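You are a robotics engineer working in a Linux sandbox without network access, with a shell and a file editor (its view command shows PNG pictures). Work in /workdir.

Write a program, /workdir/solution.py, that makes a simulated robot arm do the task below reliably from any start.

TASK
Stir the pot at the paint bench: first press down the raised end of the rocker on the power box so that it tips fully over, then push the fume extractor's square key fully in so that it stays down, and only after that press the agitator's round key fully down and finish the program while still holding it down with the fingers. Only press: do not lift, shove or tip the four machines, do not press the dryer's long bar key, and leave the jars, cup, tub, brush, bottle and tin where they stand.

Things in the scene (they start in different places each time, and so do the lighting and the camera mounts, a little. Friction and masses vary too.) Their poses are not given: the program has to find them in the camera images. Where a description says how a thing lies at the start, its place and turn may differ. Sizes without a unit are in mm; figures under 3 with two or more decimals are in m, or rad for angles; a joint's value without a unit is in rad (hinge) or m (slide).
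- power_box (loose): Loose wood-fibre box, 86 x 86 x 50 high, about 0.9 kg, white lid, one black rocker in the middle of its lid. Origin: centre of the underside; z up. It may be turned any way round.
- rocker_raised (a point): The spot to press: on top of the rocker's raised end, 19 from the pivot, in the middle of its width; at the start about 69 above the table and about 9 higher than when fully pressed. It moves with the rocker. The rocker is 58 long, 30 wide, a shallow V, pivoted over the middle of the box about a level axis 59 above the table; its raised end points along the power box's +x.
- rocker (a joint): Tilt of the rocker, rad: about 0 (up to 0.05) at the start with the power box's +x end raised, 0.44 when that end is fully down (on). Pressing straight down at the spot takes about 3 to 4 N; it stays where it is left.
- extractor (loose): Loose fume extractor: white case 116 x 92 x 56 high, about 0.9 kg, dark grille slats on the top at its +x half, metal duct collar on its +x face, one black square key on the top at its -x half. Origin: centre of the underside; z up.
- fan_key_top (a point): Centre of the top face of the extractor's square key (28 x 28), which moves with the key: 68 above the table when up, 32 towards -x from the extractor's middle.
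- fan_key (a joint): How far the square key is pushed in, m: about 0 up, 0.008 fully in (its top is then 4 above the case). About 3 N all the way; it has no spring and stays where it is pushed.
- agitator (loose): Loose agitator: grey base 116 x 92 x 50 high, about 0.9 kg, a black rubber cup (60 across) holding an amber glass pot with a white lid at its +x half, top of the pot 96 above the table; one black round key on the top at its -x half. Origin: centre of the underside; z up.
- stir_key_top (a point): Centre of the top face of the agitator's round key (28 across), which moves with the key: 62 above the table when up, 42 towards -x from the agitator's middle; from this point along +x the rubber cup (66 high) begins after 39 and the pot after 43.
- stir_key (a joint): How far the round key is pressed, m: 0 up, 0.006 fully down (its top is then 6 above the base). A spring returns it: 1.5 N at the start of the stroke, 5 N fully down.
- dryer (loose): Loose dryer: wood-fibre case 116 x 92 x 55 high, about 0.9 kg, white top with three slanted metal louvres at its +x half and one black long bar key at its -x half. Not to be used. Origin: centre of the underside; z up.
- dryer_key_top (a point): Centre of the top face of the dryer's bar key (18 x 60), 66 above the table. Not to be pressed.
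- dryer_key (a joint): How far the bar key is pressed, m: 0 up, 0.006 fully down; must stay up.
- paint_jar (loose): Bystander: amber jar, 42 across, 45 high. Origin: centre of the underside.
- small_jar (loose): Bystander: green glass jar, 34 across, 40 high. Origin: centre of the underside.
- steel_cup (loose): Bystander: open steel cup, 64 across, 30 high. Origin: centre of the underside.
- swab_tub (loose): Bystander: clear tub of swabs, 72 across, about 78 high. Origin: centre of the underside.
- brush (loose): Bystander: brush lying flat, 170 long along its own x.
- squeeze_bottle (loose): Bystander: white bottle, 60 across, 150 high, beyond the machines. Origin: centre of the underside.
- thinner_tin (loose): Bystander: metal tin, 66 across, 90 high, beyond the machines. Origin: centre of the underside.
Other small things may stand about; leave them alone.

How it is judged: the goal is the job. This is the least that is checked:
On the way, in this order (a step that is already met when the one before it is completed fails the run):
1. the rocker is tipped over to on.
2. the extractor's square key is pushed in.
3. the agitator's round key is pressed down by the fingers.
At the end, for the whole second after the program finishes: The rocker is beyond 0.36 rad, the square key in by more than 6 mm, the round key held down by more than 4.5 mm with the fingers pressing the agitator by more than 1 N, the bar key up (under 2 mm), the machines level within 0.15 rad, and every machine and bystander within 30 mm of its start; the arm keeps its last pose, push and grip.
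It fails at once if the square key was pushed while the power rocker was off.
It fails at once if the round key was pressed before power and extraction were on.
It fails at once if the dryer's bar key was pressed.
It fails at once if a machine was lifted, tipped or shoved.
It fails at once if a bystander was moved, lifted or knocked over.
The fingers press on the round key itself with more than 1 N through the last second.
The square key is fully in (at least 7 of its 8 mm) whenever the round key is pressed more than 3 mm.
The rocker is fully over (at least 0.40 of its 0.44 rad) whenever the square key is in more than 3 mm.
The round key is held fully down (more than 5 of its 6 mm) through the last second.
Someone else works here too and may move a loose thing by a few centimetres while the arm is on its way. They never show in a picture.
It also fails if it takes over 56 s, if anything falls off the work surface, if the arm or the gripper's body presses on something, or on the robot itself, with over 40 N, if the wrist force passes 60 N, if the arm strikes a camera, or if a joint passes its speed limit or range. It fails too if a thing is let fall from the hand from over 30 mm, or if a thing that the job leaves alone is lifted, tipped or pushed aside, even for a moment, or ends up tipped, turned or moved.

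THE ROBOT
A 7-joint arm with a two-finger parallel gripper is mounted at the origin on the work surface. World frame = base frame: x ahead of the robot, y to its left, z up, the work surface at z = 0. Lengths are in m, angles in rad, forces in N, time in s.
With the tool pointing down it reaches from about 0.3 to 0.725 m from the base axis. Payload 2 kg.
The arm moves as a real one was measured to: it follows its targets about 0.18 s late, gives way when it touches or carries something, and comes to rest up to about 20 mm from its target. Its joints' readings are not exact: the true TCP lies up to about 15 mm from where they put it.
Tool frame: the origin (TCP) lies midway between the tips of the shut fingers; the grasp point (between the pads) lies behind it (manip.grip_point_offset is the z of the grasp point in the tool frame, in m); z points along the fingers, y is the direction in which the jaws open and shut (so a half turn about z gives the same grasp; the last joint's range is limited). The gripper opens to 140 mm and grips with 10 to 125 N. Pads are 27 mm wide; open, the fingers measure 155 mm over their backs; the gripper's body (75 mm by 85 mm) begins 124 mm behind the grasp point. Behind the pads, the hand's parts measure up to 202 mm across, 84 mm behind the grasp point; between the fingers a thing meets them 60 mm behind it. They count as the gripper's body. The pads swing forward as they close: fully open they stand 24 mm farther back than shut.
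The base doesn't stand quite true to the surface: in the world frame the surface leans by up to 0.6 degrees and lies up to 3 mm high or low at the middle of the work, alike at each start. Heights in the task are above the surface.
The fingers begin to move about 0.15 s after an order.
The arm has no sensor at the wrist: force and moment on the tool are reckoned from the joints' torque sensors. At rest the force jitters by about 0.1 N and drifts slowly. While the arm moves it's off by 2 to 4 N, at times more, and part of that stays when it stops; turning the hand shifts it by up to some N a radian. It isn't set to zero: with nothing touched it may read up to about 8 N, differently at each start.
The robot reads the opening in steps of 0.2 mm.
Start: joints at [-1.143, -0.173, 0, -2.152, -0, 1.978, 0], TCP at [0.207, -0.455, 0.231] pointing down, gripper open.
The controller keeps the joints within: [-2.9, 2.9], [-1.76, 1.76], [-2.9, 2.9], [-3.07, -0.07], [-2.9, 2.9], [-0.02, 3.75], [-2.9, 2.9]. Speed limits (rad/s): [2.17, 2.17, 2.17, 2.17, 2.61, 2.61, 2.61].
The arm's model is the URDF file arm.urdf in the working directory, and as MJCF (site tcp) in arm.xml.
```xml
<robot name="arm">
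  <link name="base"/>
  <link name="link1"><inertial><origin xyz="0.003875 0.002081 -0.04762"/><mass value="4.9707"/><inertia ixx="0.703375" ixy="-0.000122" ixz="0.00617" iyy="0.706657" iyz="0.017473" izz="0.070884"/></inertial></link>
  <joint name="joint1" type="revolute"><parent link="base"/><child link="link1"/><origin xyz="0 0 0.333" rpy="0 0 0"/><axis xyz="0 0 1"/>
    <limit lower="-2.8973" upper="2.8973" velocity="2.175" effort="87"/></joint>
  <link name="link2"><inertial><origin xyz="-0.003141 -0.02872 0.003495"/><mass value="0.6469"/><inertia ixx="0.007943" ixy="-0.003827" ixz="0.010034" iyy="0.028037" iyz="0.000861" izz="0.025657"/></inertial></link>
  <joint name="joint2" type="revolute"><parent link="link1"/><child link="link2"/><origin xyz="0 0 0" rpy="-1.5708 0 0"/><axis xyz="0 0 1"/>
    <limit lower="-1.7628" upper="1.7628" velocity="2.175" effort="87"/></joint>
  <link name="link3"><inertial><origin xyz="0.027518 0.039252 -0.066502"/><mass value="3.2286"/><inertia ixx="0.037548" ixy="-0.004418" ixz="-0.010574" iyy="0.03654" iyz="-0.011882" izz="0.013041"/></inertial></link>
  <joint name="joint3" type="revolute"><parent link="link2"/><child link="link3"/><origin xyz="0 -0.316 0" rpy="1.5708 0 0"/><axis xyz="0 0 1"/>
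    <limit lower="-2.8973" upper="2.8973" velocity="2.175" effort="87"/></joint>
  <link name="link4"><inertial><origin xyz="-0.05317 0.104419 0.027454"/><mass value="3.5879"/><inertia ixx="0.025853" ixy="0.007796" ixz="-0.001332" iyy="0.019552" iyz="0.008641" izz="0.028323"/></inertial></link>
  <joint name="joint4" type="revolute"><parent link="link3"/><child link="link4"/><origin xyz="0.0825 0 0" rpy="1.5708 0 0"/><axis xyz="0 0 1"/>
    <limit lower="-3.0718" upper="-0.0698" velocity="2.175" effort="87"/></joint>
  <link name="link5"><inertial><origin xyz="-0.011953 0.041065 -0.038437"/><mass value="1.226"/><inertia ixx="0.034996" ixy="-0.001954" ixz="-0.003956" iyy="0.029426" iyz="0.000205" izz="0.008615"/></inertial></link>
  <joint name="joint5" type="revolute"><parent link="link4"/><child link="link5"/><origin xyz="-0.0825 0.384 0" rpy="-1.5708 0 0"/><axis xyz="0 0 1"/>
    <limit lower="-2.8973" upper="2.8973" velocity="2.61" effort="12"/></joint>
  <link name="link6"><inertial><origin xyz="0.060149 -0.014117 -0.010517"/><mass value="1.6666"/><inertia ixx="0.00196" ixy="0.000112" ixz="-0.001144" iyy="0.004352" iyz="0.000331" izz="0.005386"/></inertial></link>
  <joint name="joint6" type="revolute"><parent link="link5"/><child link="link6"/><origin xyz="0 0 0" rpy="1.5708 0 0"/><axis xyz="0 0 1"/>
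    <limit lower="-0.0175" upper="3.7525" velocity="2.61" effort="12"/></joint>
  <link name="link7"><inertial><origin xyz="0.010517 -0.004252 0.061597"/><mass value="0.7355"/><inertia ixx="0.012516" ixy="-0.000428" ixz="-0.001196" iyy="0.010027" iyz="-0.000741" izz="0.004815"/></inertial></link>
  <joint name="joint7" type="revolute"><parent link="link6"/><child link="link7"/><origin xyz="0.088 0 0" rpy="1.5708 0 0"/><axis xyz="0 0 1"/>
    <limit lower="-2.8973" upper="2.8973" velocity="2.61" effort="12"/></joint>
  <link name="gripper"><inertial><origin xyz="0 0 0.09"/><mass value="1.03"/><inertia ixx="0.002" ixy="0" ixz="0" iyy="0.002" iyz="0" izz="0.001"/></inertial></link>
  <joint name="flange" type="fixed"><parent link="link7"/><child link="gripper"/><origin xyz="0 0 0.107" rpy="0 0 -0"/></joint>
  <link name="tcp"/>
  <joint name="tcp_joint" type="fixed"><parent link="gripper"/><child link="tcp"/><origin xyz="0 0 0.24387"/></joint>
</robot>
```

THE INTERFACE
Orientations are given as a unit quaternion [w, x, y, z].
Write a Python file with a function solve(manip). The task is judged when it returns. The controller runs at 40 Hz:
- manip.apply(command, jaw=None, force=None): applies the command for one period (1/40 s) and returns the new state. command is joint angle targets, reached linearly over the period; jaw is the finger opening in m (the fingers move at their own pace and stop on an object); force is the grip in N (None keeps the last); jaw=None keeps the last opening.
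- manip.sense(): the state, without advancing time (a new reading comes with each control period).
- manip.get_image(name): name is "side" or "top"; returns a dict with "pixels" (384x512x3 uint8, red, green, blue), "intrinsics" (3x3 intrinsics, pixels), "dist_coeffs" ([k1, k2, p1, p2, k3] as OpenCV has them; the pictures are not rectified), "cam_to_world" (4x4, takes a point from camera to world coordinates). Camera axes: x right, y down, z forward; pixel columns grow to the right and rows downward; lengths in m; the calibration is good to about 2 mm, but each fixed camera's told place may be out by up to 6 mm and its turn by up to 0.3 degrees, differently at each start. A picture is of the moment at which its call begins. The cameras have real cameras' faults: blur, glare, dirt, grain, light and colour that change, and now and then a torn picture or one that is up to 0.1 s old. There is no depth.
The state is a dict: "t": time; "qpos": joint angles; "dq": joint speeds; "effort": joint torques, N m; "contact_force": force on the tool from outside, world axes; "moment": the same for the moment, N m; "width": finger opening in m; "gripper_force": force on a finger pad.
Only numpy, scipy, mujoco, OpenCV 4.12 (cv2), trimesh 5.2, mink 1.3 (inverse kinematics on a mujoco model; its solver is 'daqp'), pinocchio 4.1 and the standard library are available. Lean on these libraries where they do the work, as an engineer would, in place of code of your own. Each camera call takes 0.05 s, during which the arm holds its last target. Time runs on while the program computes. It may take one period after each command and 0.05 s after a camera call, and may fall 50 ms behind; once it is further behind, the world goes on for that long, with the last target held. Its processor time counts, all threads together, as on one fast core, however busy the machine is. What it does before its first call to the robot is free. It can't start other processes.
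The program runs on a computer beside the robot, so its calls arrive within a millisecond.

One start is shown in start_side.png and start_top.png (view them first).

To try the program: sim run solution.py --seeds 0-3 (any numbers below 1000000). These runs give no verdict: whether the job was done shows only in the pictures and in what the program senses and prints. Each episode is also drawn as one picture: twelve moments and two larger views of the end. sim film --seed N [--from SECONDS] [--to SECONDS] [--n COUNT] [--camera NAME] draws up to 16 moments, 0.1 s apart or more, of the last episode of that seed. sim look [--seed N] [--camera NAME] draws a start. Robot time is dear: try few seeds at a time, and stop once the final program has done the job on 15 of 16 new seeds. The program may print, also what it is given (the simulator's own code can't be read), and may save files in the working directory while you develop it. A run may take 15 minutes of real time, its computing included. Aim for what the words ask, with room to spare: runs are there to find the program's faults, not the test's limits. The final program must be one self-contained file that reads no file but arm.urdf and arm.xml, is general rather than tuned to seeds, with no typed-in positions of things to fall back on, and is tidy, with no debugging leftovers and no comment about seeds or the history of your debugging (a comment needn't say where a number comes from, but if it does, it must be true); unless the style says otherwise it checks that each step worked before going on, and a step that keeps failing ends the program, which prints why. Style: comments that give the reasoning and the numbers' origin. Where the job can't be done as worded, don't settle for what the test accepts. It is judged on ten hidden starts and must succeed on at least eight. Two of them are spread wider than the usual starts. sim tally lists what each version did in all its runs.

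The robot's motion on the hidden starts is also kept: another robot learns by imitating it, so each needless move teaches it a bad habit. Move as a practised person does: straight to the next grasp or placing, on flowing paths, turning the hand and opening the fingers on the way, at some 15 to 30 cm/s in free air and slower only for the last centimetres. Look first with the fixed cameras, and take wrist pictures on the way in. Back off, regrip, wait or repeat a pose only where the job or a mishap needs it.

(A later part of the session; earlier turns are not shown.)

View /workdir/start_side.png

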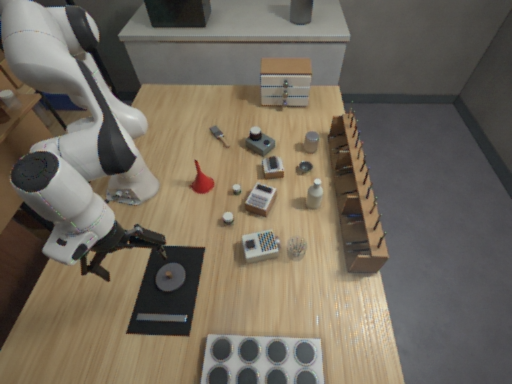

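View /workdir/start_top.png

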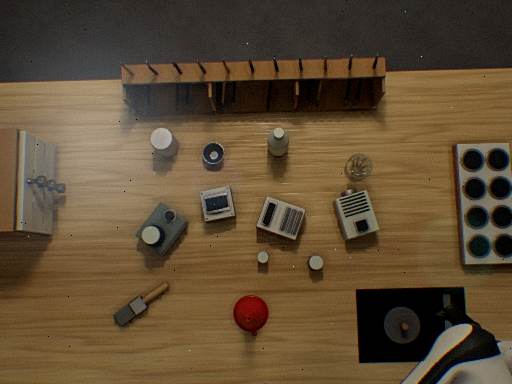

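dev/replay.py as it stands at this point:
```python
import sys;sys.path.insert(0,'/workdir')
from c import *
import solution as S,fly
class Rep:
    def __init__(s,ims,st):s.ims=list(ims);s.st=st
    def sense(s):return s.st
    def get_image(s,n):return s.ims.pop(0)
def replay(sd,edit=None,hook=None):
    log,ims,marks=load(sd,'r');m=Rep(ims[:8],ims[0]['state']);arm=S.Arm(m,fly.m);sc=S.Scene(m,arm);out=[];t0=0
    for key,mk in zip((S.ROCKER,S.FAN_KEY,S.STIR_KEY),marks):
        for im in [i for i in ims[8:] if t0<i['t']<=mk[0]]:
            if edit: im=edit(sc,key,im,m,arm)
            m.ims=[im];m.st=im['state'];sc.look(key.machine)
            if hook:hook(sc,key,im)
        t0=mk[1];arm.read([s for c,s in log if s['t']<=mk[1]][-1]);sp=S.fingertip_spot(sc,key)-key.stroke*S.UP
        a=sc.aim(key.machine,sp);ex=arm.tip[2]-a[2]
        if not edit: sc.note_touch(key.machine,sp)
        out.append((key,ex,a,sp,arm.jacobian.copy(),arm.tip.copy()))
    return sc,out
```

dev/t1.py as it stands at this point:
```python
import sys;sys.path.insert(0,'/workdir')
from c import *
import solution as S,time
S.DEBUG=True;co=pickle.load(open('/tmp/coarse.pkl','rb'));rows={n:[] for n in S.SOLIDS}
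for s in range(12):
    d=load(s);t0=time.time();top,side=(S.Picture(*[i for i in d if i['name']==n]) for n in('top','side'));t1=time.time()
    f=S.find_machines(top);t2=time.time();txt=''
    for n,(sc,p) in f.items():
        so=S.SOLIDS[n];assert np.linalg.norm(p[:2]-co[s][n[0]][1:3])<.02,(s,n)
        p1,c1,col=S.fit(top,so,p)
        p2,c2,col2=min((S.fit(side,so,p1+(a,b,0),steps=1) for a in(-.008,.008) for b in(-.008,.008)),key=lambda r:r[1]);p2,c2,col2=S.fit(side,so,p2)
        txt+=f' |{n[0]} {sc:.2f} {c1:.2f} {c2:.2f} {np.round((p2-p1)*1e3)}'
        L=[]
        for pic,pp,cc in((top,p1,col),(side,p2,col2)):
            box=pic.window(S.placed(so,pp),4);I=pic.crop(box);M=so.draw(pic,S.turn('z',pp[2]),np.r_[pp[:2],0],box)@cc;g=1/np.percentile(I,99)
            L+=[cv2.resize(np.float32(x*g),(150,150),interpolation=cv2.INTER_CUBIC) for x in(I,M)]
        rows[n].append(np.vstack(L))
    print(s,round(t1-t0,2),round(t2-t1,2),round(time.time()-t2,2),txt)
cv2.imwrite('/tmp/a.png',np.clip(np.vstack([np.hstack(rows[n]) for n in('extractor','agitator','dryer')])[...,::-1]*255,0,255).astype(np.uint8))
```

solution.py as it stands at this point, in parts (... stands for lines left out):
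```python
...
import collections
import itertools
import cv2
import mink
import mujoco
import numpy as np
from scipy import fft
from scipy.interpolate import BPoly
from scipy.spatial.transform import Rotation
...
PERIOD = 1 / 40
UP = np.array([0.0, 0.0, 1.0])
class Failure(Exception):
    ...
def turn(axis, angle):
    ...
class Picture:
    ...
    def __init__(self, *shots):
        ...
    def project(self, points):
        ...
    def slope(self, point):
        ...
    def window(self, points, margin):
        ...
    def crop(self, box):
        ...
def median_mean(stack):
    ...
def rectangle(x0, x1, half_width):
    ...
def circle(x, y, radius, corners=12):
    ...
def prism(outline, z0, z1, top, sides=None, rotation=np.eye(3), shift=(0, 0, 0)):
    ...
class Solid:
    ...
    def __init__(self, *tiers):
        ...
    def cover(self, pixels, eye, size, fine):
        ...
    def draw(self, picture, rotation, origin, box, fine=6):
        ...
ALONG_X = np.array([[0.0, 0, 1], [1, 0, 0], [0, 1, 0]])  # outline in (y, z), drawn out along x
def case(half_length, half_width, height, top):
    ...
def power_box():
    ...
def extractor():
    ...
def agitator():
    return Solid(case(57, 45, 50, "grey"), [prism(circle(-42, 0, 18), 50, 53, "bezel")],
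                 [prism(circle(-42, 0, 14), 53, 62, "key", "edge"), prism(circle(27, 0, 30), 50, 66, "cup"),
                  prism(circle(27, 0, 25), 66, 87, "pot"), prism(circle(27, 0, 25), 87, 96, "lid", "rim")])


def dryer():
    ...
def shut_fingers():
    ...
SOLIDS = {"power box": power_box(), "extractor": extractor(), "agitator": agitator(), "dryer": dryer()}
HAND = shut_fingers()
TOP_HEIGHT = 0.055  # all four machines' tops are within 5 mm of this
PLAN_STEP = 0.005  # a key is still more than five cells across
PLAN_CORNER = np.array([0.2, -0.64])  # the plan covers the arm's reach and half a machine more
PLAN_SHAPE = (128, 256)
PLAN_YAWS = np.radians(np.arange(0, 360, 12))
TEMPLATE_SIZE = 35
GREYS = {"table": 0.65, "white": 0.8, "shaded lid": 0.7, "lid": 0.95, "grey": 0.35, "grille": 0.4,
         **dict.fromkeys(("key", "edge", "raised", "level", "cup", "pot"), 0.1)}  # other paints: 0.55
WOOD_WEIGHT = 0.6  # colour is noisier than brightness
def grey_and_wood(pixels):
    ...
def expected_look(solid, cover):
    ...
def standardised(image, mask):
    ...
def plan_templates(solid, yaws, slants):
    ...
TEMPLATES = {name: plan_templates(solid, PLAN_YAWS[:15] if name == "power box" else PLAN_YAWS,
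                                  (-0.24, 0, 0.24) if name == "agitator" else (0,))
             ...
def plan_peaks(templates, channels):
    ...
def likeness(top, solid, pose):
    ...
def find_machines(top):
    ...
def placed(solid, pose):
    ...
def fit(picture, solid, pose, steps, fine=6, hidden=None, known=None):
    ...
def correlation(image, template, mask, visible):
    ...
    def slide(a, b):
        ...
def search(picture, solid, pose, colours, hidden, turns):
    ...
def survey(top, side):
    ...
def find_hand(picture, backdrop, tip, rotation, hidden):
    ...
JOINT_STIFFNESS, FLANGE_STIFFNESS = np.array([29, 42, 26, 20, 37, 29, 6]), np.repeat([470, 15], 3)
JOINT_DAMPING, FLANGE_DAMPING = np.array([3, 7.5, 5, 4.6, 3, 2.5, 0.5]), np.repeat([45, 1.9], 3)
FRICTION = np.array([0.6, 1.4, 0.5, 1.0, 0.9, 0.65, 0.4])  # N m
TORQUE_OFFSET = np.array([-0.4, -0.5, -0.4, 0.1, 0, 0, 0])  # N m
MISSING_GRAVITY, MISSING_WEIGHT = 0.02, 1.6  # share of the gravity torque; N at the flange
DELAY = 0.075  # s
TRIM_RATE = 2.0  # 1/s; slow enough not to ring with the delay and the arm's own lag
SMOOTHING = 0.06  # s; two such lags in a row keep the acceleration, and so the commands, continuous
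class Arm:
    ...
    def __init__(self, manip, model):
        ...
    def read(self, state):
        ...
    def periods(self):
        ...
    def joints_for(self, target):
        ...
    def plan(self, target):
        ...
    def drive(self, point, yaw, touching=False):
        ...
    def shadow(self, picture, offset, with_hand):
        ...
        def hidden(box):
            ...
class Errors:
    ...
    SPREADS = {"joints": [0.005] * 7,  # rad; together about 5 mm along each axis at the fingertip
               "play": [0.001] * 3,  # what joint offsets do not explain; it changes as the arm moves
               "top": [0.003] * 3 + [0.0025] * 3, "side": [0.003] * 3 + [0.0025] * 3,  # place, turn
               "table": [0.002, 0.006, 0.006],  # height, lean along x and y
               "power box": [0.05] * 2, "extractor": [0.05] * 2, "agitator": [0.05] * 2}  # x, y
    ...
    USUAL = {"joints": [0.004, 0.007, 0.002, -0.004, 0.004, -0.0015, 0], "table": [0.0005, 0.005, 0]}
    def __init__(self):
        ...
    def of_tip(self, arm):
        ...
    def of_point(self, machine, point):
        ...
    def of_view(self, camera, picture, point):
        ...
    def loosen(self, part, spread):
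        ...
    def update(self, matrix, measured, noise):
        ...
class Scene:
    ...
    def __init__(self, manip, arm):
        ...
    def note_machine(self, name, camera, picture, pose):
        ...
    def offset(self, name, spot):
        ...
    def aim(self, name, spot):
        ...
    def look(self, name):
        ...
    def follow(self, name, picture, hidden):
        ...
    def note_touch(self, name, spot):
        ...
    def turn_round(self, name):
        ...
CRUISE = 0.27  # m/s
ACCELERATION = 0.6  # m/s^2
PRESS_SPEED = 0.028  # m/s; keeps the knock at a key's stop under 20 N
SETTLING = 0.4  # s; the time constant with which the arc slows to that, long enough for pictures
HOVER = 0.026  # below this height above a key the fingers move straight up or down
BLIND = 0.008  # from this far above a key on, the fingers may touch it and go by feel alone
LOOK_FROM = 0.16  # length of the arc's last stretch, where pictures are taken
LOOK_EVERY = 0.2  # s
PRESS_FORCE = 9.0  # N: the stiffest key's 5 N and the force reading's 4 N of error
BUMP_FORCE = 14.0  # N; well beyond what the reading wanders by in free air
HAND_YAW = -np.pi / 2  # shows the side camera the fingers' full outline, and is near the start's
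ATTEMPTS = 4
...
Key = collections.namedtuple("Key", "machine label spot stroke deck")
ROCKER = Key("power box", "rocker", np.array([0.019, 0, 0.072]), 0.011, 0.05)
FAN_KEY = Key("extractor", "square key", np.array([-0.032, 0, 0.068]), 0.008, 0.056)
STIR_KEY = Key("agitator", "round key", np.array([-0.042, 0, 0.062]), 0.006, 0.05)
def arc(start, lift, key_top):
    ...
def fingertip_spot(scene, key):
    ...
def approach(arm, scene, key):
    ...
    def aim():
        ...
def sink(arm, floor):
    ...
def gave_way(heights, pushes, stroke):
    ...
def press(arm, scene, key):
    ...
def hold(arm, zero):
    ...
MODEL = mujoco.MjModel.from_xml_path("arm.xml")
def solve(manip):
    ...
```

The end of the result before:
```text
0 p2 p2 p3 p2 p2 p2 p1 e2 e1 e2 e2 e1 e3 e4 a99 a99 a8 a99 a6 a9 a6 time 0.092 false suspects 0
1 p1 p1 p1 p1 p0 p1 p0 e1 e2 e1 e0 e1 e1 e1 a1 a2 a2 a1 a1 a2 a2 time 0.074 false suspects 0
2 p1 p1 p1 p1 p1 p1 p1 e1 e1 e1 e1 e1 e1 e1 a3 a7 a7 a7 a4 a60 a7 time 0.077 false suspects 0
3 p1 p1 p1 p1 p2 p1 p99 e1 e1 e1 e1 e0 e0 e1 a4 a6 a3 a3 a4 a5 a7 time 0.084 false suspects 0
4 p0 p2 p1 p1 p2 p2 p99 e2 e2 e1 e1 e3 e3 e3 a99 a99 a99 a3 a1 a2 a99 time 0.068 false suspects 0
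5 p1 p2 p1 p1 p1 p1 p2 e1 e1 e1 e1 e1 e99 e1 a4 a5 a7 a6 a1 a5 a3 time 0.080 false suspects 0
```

```bash
cd /workdir; cat > dev/ag.py <<'E'
from replay import *
from solution import prism,circle,case,Solid
from multiprocessing import Pool
D=[]
for s in range(12):
    d=load(s);top,side=(S.Picture(*[i for i in d if i['name']==n]) for n in('top','side'));a,b,_=S.survey(top,side)['agitator'];D.append(((top,a),(side,b)))
def ag(g): return Solid(case(g['L'],g['W'],50,'grey'),[prism(circle(-42,0,g['br']),50,g['bh'],'bezel')],[prism(circle(-42,0,g['kr']),g['bh'],62,'key','edge'),prism(circle(g['x'],0,g['cr'],16),50,66,'cup'),prism(circle(g['x'],0,g['pr'],16),66,g['lz'],'pot'),prism(circle(g['x'],0,g['lr'],16),g['lz'],96,'lid','rim')])
def ev(a):
    so=ag(a[0]);r=[S.fit(p,so,q,6) for p,q in D[a[1]]];return np.log(r[0][1]*r[1][1]),r[1][0][2]-r[0][0][2],r[0][0][2]-D[a[1]][0][1][2],r[1][0][2]-D[a[1]][1][1][2]
G=dict(L=57,W=45,br=18,bh=53,kr=14,x=27,cr=30,pr=25,lz=87,lr=25)
with Pool(4) as P:
    f=lambda g:np.array(P.map(ev,[(g,s) for s in range(12)]))
    b=f(G);print(b.T.round(3))
    for rnd in range(2):
        for k in G:
            for sg in(1,-1):
                ok=False
                while True:
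                    g=dict(G);g[k]+=sg*(1,.5)[rnd]*(2 if k in('lz','bh') else 1);c=f(g)
                    if (c-b)[:,0].mean()<-.003:b,G,ok=c,g,True
                    else:break
                if ok:break
    print(G,b.T.round(3),sep='\n')
E
OMP_NUM_THREADS=1 python dev/ag.py
```

```text
[[-1.582e+00 -2.105e+00 -1.708e+00 -1.900e+00 -2.550e+00 -1.824e+00
  -2.166e+00 -1.774e+00 -2.101e+00 -1.745e+00 -2.022e+00 -1.378e+00]
 [ 2.800e-02  2.100e-02  7.000e-03 -5.000e-02 -1.000e-03  1.500e-02
   4.000e-02 -4.200e-02  7.800e-02  7.000e-03  6.400e-02  6.800e-02]
 [ 3.000e-03 -1.500e-02 -2.000e-03 -3.000e-03 -1.000e-03 -2.000e-03
   3.000e-03 -0.000e+00  1.000e-03  6.000e-03  3.000e-03  1.000e-02]
 [ 1.200e-02 -6.000e-03  2.000e-03 -1.500e-02  0.000e+00  1.000e-03
   1.100e-02 -3.000e-03  8.000e-03  1.100e-02  6.000e-03  1.500e-02]]
{'L': 55, 'W': 44, 'br': 18, 'bh': 53, 'kr': 14, 'x': 27, 'cr': 30, 'pr': 25, 'lz': 88.0, 'lr': 23.5}
[[-1.568e+00 -2.256e+00 -1.749e+00 -2.037e+00 -2.579e+00 -1.906e+00
  -2.265e+00 -1.903e+00 -2.213e+00 -1.868e+00 -2.170e+00 -1.420e+00]
 [ 3.100e-02  4.000e-03  3.400e-02 -5.000e-02  7.000e-03  8.000e-03
   5.000e-02 -6.300e-02  7.600e-02 -1.900e-02  7.500e-02  4.300e-02]
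 [ 2.000e-03  6.000e-03  2.000e-03 -3.000e-03 -1.000e-03 -2.000e-03
   1.000e-03  1.200e-02 -2.000e-03  1.700e-02 -1.800e-02  1.500e-02]
 [ 1.400e-02 -3.000e-03  3.300e-02 -1.500e-02  8.000e-03 -5.000e-03
   1.800e-02 -1.200e-02  3.000e-03 -4.000e-03 -4.000e-03 -6.000e-03]]
```

```bash
cd /workdir; python - <<'E'
s=open('solution.py').read()
s=s.replace('Solid(case(57, 45, 50, "grey")','Solid(case(56, 44, 50, "grey")').replace('66, 87, "pot"), prism(circle(27, 0, 25), 87, 96','66, 88, "pot"), prism(circle(27, 0, 24), 88, 96')
open('solution.py','w').write(s)
E
mkdir -p looks; for s in $(seq 100 171); do f=$(sim look --seed $s --camera top | sed 's/picture: //'); mv $f looks/t$s.png; done
cat > dev/lk.py <<'E'
from replay import *
from multiprocessing import Pool
base=load(0)[0];T=np.mean([load(s)[0]['cam_to_world'] for s in range(12)],0);U,_,V=np.linalg.svd(T[:3,:3]);T[:3,:3]=U@V
def one(f):
    im=cv2.imread(f);top=S.Picture(dict(base,pixels=im[...,::-1],cam_to_world=T));al=[];lk=S.likeness
    def l(t,so,p):
        v=lk(t,so,p);al.append((so,v,p));return v
    S.likeness=l;r=S.find_machines(top);S.likeness=lk;im=cv2.resize(np.clip(im*(140/np.median(im[...,2])),0,255).astype(np.uint8),None,fx=1,fy=1);txt=f[-7:-4];mg=[]
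    for (n,(sc,p)),c,k in zip(r.items(),((0,0,255),(0,255,0),(255,255,0),(255,0,255)),(0,-.032,-.042,-.036)):
        so=S.SOLIDS[n];P=S.placed(so,p);u=top.project(np.array([[*p[:2],.055],[p[0]+k*np.cos(p[2]),p[1]+k*np.sin(p[2]),.064]])).round().astype(int).tolist();cv2.line(im,*u,c,1);cv2.circle(im,u[1],2,c,-1)
        o=[v for s_,v,q in al if s_ is so and np.linalg.norm(q[:2]-p[:2])>.01 and all(np.linalg.norm(q[:2]-r[m][1][:2])>.08 for m in r if m!=n)];txt+=f' {n[0]} {sc:.2f}'+(f'({max(o):.2f})' if o else '      ');mg.append((sc,*p[:2]))
    return im[105:305,80:460],txt,mg
with Pool(4) as P:R=P.map(one,sorted(glob.glob('looks/t*.png')))
for r in R:
    if '(' in r[1] or min(m[0] for m in r[2])<1:print(r[1])
M=np.array([r[2] for r in R]);print(M.min(0).round(2),M.max(0).round(2),np.hypot(M[...,1],M[...,2]).max(0))
for k in range(2):cv2.imwrite(f'/tmp/{"ab"[k]}.png',np.vstack([np.hstack([r[0] for r in R[i:i+4]]) for i in range(36*k,36*k+36,4)]))
E
OMP_NUM_THREADS=1 python dev/lk.py
```

View /tmp/a.png

View /tmp/b.png

```text
102 p 1.24       e 1.20       a 0.99(0.80) d 1.19      
103 p 1.13(0.87) e 1.12       a 1.16(0.85) d 0.96      
108 p 1.23       e 1.19       a 1.30(0.79) d 1.05      
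110 p 1.36       e 1.20       a 1.28       d 0.58      
111 p 1.30       e 1.25       a 1.27(0.70) d 1.03      
112 p 1.31       e 1.19       a 1.24(0.97) d 0.90      
113 p 1.13(0.93) e 1.29       a 1.38       d 0.91      
114 p 1.27       e 1.07       a 1.17(0.75) d 1.05      
115 p 1.15       e 1.24       a 1.22(1.00) d 1.21      
116 p 1.00(0.94) e 1.25       a 1.22(1.02) d 1.06      
117 p 1.23       e 1.22       a 1.18(1.01) d 1.24      
124 p 1.36       e 1.19       a 1.15(0.98) d 1.21      
127 p 1.28       e 1.20       a 1.23(0.83) d 1.21      
129 p 1.38       e 1.04       a 1.07(0.80) d 1.16      
130 p 1.29       e 1.28       a 1.19       d 0.89      
132 p 1.23       e 1.18       a 1.18       d 0.96      
133 p 1.32       e 1.18       a 1.14(0.92) d 1.20      
135 p 1.30       e 1.10       a 1.24(0.65) d 1.24      
138 p 0.99(0.83) e 1.24       a 1.30       d 1.03      
139 p 1.22       e 1.12       a 1.25       d 0.96      
142 p 1.08       e 0.99       a 1.33       d 1.29      
143 p 1.37       e 0.87       a 1.25(0.74) d 1.19      
145 p 1.24       e 1.12       a 1.12(0.95) d 0.75      
146 p 1.22       e 1.19       a 1.26       d 0.86(0.68)
148 p 1.35       e 0.91       a 1.28       d 1.21      
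149 p 1.27       e 0.97(0.74) a 1.30       d 1.12      
152 p 1.37       e 1.22       a 1.25(0.94) d 0.93      
154 p 1.33       e 1.11       a 1.24(0.74) d 1.22      
156 p 1.31       e 1.13       a 1.27(0.78) d 1.10      
158 p 0.99(0.88) e 1.02       a 1.29       d 1.21      
160 p 1.23       e 1.20       a 1.10(0.97) d 1.01      
161 p 1.30       e 1.19       a 1.21(0.93) d 1.30      
162 p 1.06(0.84) e 1.14       a 1.33       d 1.20      
166 p 1.19       e 1.06       a 1.24(0.98) d 1.24      
167 p 1.22       e 1.18       a 1.30(0.91) d 0.94      
168 p 1.35       e 1.38       a 1.33       d 0.99      
169 p 1.18(1.03) e 1.22       a 1.29       d 1.20      
170 p 1.03(0.98) e 1.26       a 1.31       d 1.20      
171 p 0.99(0.81) e 1.21       a 1.01(0.91) d 1.27      
[[ 0.99  0.39 -0.47]
 [ 0.87  0.37 -0.44]
 [ 0.99  0.4  -0.48]
 [ 0.58  0.41 -0.46]] [[1.38 0.7  0.43]
 [1.38 0.72 0.47]
 [1.42 0.68 0.44]
 [1.33 0.7  0.43]] [0.72730614 0.72493221 0.71931566 0.76749733]
```

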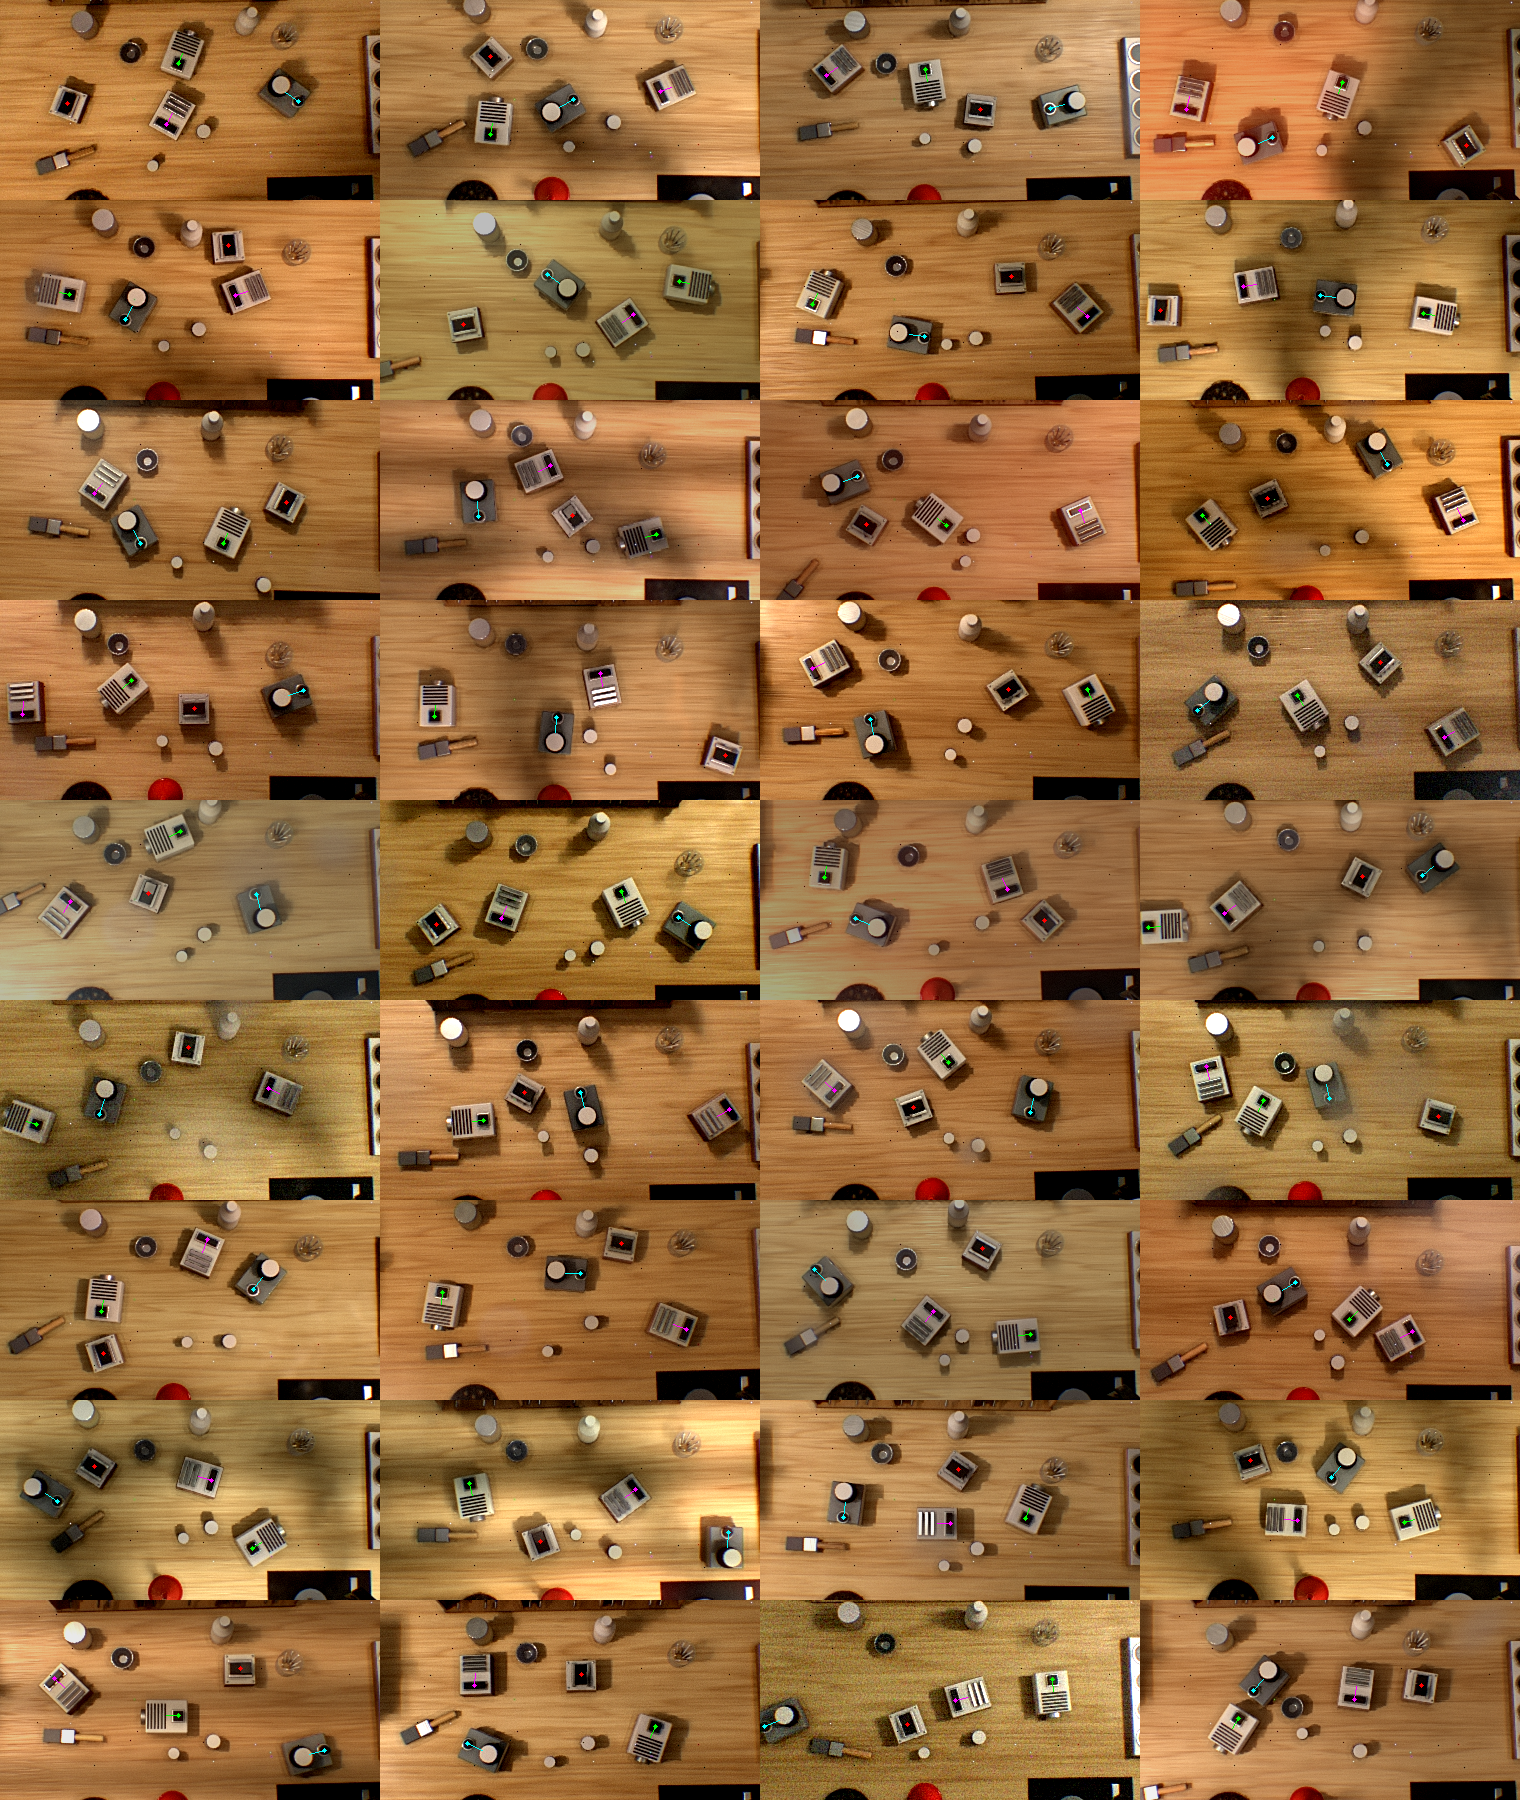

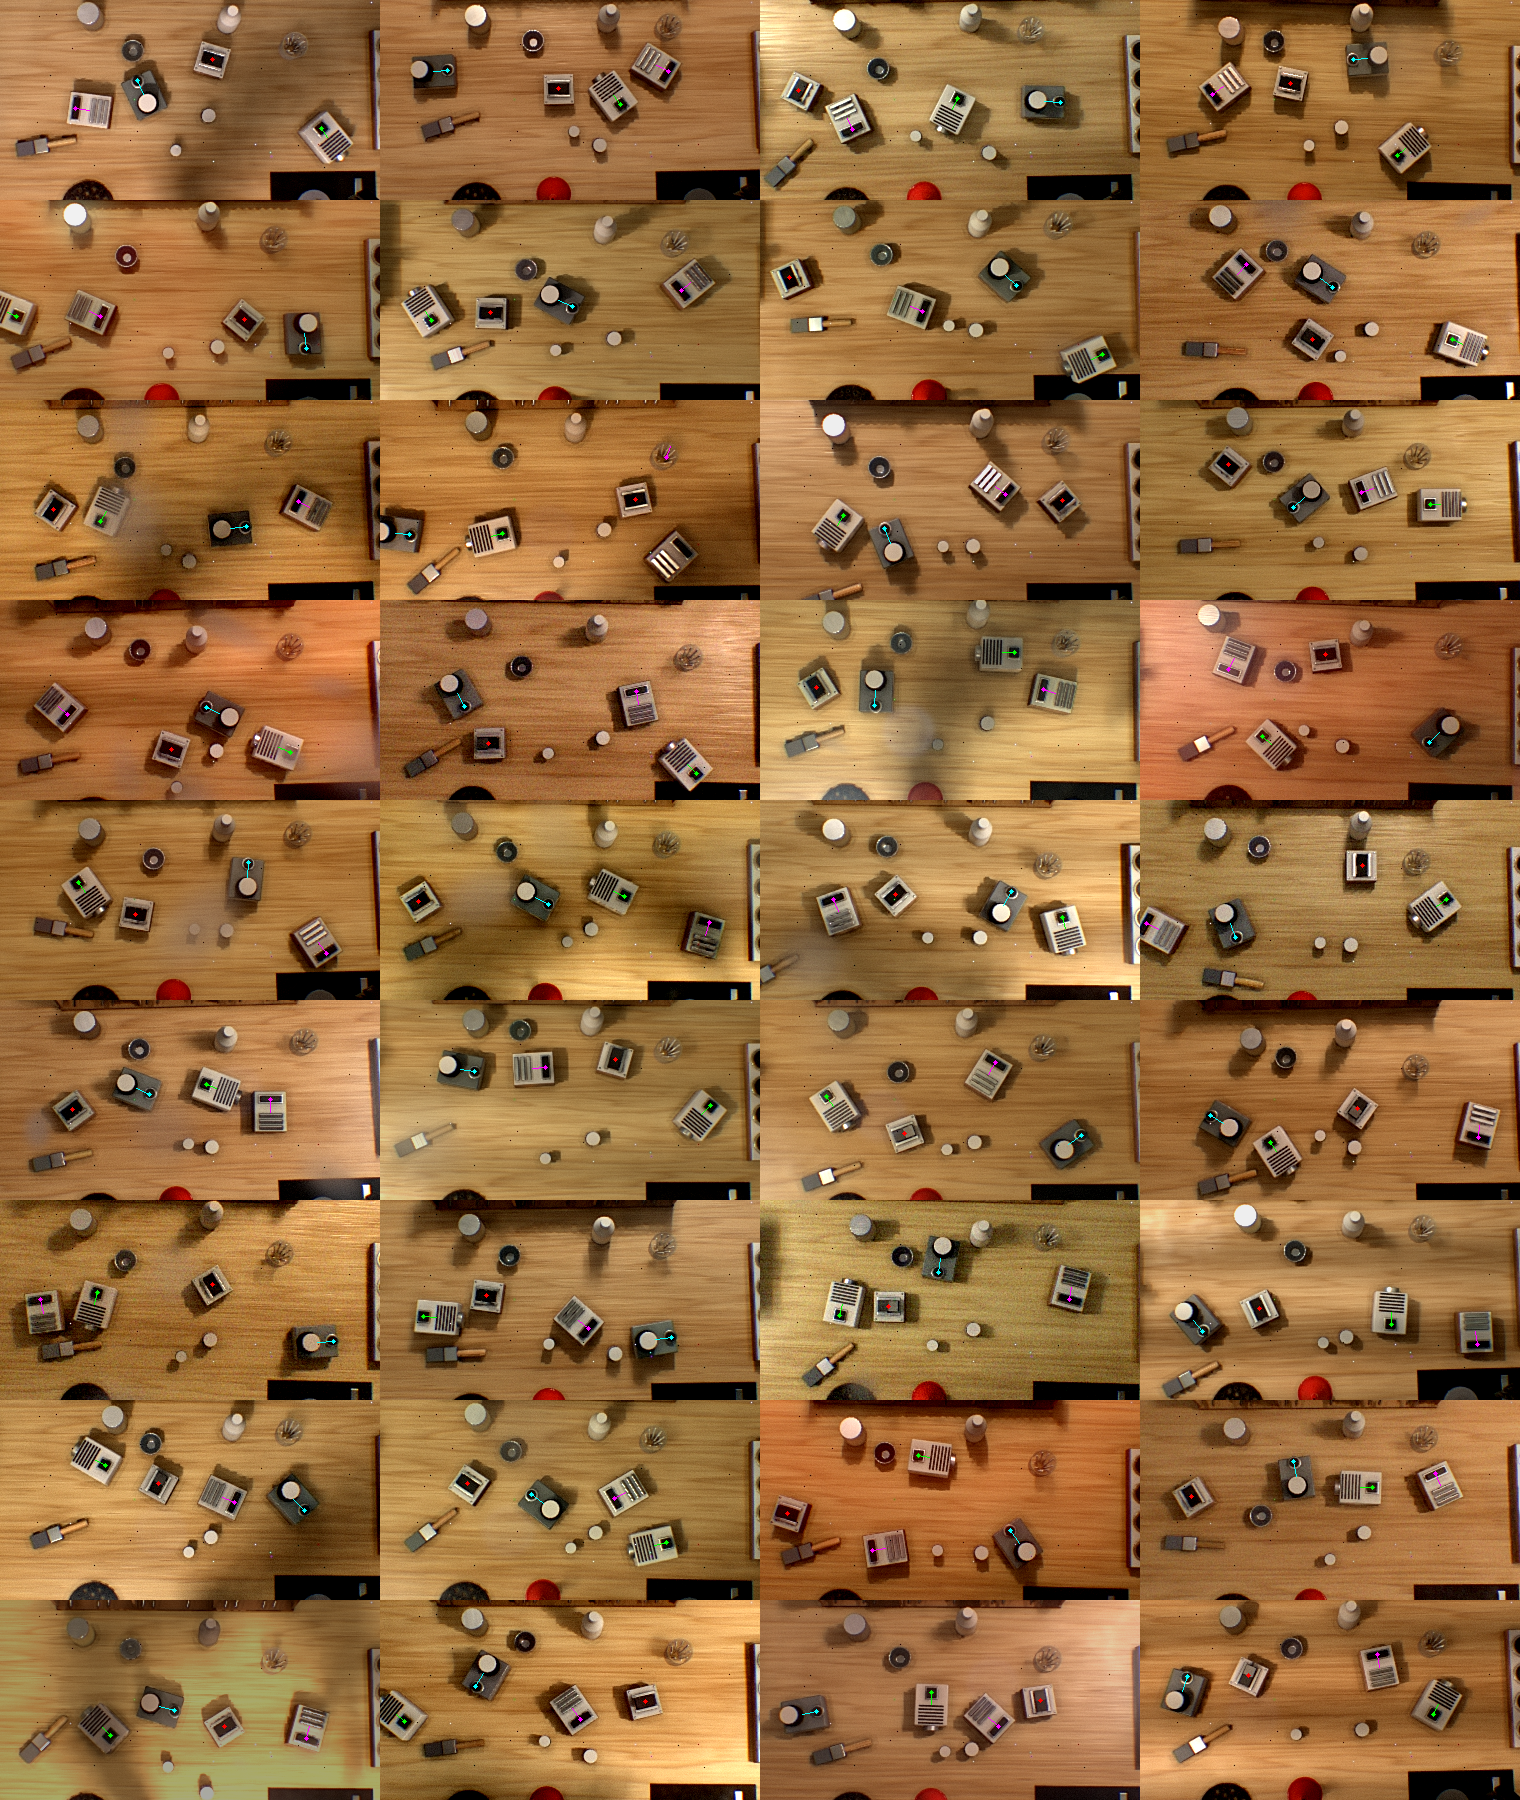

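```bash
cd /workdir; cat > dev/lk2.py <<'E'
from replay import *
from multiprocessing import Pool
base=load(0)[0];T=np.mean([load(s)[0]['cam_to_world'] for s in range(12)],0);U,_,V=np.linalg.svd(T[:3,:3]);T[:3,:3]=U@V
def comp(top,so,p):
    box=top.window(S.placed(so,p),4);cov=so.draw(top,S.turn('z',p[2]),np.r_[p[:2],0],box,3);g,w,mask=S.expected_look(so,cov);mask=cv2.dilate(mask,np.ones((3,3)));G,W=S.grey_and_wood(top.crop(box))
    n=lambda a,b,m:np.sum(m*S.standardised(a,m)*S.standardised(b,m));ins=(cov[...,0]<.1).astype(float)
    return n(g,G,mask),n(w,W,mask),n(g,G,ins),S.fit(top,so,p,0,3)[1]
def one(f):
    top=S.Picture(dict(base,pixels=cv2.imread(f)[...,::-1],cam_to_world=T));al=[];lk=S.likeness
    def l(t,so,p):
        v=lk(t,so,p);al.append((so,v,p));return v
    S.likeness=l;r=S.find_machines(top);S.likeness=lk;out=[]
    for n,(sc,p) in list(r.items())[:3]:
        so=S.SOLIDS[n]
        for s_,v,q in al:
            if s_ is so and np.linalg.norm(q[:2]-p[:2])>.01:out.append((f[-7:-4],n,comp(top,so,p),comp(top,so,q),q.round(2),np.linalg.norm(q[:2]-p[:2]).round(2)))
    return out
with Pool(4) as P:R=sum(P.map(one,sorted(glob.glob('looks/t*.png'))),[])
for r in sorted(R,key=lambda r:(r[1],r[2][0]-r[3][0]+.6*(r[2][1]-r[3][1]))):
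    if r[2][0]-r[3][0]+.6*(r[2][1]-r[3][1])<.22:print(r[0],r[1],np.round(r[2],2),np.round(r[3],2),r[4],r[5])
E
OMP_NUM_THREADS=1 python dev/lk2.py
```

```text
171 agitator [0.56 0.76 0.75 0.73] [0.72 0.31 0.76 0.9 ] [0.54 0.36 1.46] 0.03
160 agitator [0.7  0.66 0.86 0.54] [0.81 0.26 0.89 0.75] [ 0.4  -0.35  5.68] 0.05
117 agitator [0.73 0.75 0.87 0.53] [0.8  0.35 0.89 0.67] [ 0.44 -0.37  5.24] 0.03
145 agitator [0.7  0.7  0.81 0.51] [0.76 0.3  0.84 0.94] [0.47 0.46 2.68] 0.03
124 agitator [0.65 0.83 0.87 0.5 ] [0.79 0.31 0.87 0.89] [ 0.63 -0.23  4.61] 0.03
102 agitator [0.54 0.75 0.72 0.62] [0.68 0.21 0.72 0.81] [ 0.51 -0.38  0.  ] 0.03
102 agitator [0.54 0.75 0.72 0.62] [0.63 0.27 0.72 0.85] [0.75 0.25 5.05] 0.64
116 agitator [0.81 0.68 0.93 0.49] [0.85 0.29 0.9  0.69] [ 0.51 -0.26  2.16] 0.03
115 agitator [0.75 0.78 0.91 0.5 ] [0.85 0.25 0.91 0.64] [0.54 0.27 0.43] 0.03
143 extractor [0.41 0.76 0.71 0.67] [0.59 0.72 0.64 0.93] [0.62 0.22 2.36] 0.65
148 extractor [0.38 0.89 0.6  0.89] [0.49 0.8  0.59 0.9 ] [0.52 0.32 0.86] 0.62
143 extractor [0.41 0.76 0.71 0.67] [0.56 0.59 0.61 1.25] [0.44 0.02 1.02] 0.43
149 extractor [0.59 0.63 0.82 0.7 ] [0.42 0.78 0.51 0.75] [ 0.53 -0.23  3.35] 0.21
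149 extractor [0.59 0.63 0.82 0.7 ] [0.59 0.48 0.64 1.24] [0.41 0.2  1.85] 0.57
158 extractor [0.54 0.81 0.76 0.73] [0.59 0.53 0.64 1.13] [0.45 0.07 5.05] 0.23
142 extractor [0.62 0.61 0.9  0.72] [0.36 0.85 0.49 0.93] [0.52 0.07 1.21] 0.52
118 extractor [0.74 0.8  0.87 0.67] [0.59 0.75 0.63 0.95] [ 0.6  -0.19  0.26] 0.49
140 extractor [0.72 0.57 0.89 0.71] [0.42 0.75 0.54 0.91] [0.51 0.24 1.21] 0.23
170 power box [0.6  0.71 0.77 0.3 ] [0.75 0.38 0.78 0.74] [0.38 0.31 1.71] 0.62
116 power box [0.49 0.86 0.7  0.63] [0.66 0.48 0.63 0.76] [0.67 0.17 1.68] 0.15
170 power box [0.6  0.71 0.77 0.3 ] [0.53 0.7  0.56 0.87] [ 0.55  0.01 -0.02] 0.3
158 power box [0.44 0.91 0.75 0.58] [0.61 0.44 0.57 0.67] [0.62 0.1  1.51] 0.17
138 power box [0.6  0.66 0.7  0.38] [0.45 0.7  0.52 0.84] [ 0.53 -0.06  2.68] 0.44
170 power box [0.6  0.71 0.77 0.3 ] [0.62 0.46 0.6  0.71] [0.66 0.11 2.46] 0.41
169 power box [0.68 0.84 0.79 0.41] [0.81 0.36 0.83 0.63] [0.4  0.33 1.68] 0.6
158 power box [0.44 0.91 0.75 0.58] [0.61 0.37 0.67 1.1 ] [ 0.66 -0.17  1.04] 0.33
138 power box [0.6  0.66 0.7  0.38] [0.59 0.4  0.53 0.73] [0.62 0.15 1.  ] 0.23
171 power box [0.47 0.87 0.71 0.53] [0.53 0.47 0.58 0.8 ] [ 0.71 -0.33  1.84] 0.53
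113 power box [0.73 0.67 0.81 0.45] [0.67 0.44 0.68 0.67] [0.7  0.11 0.65] 0.65
```

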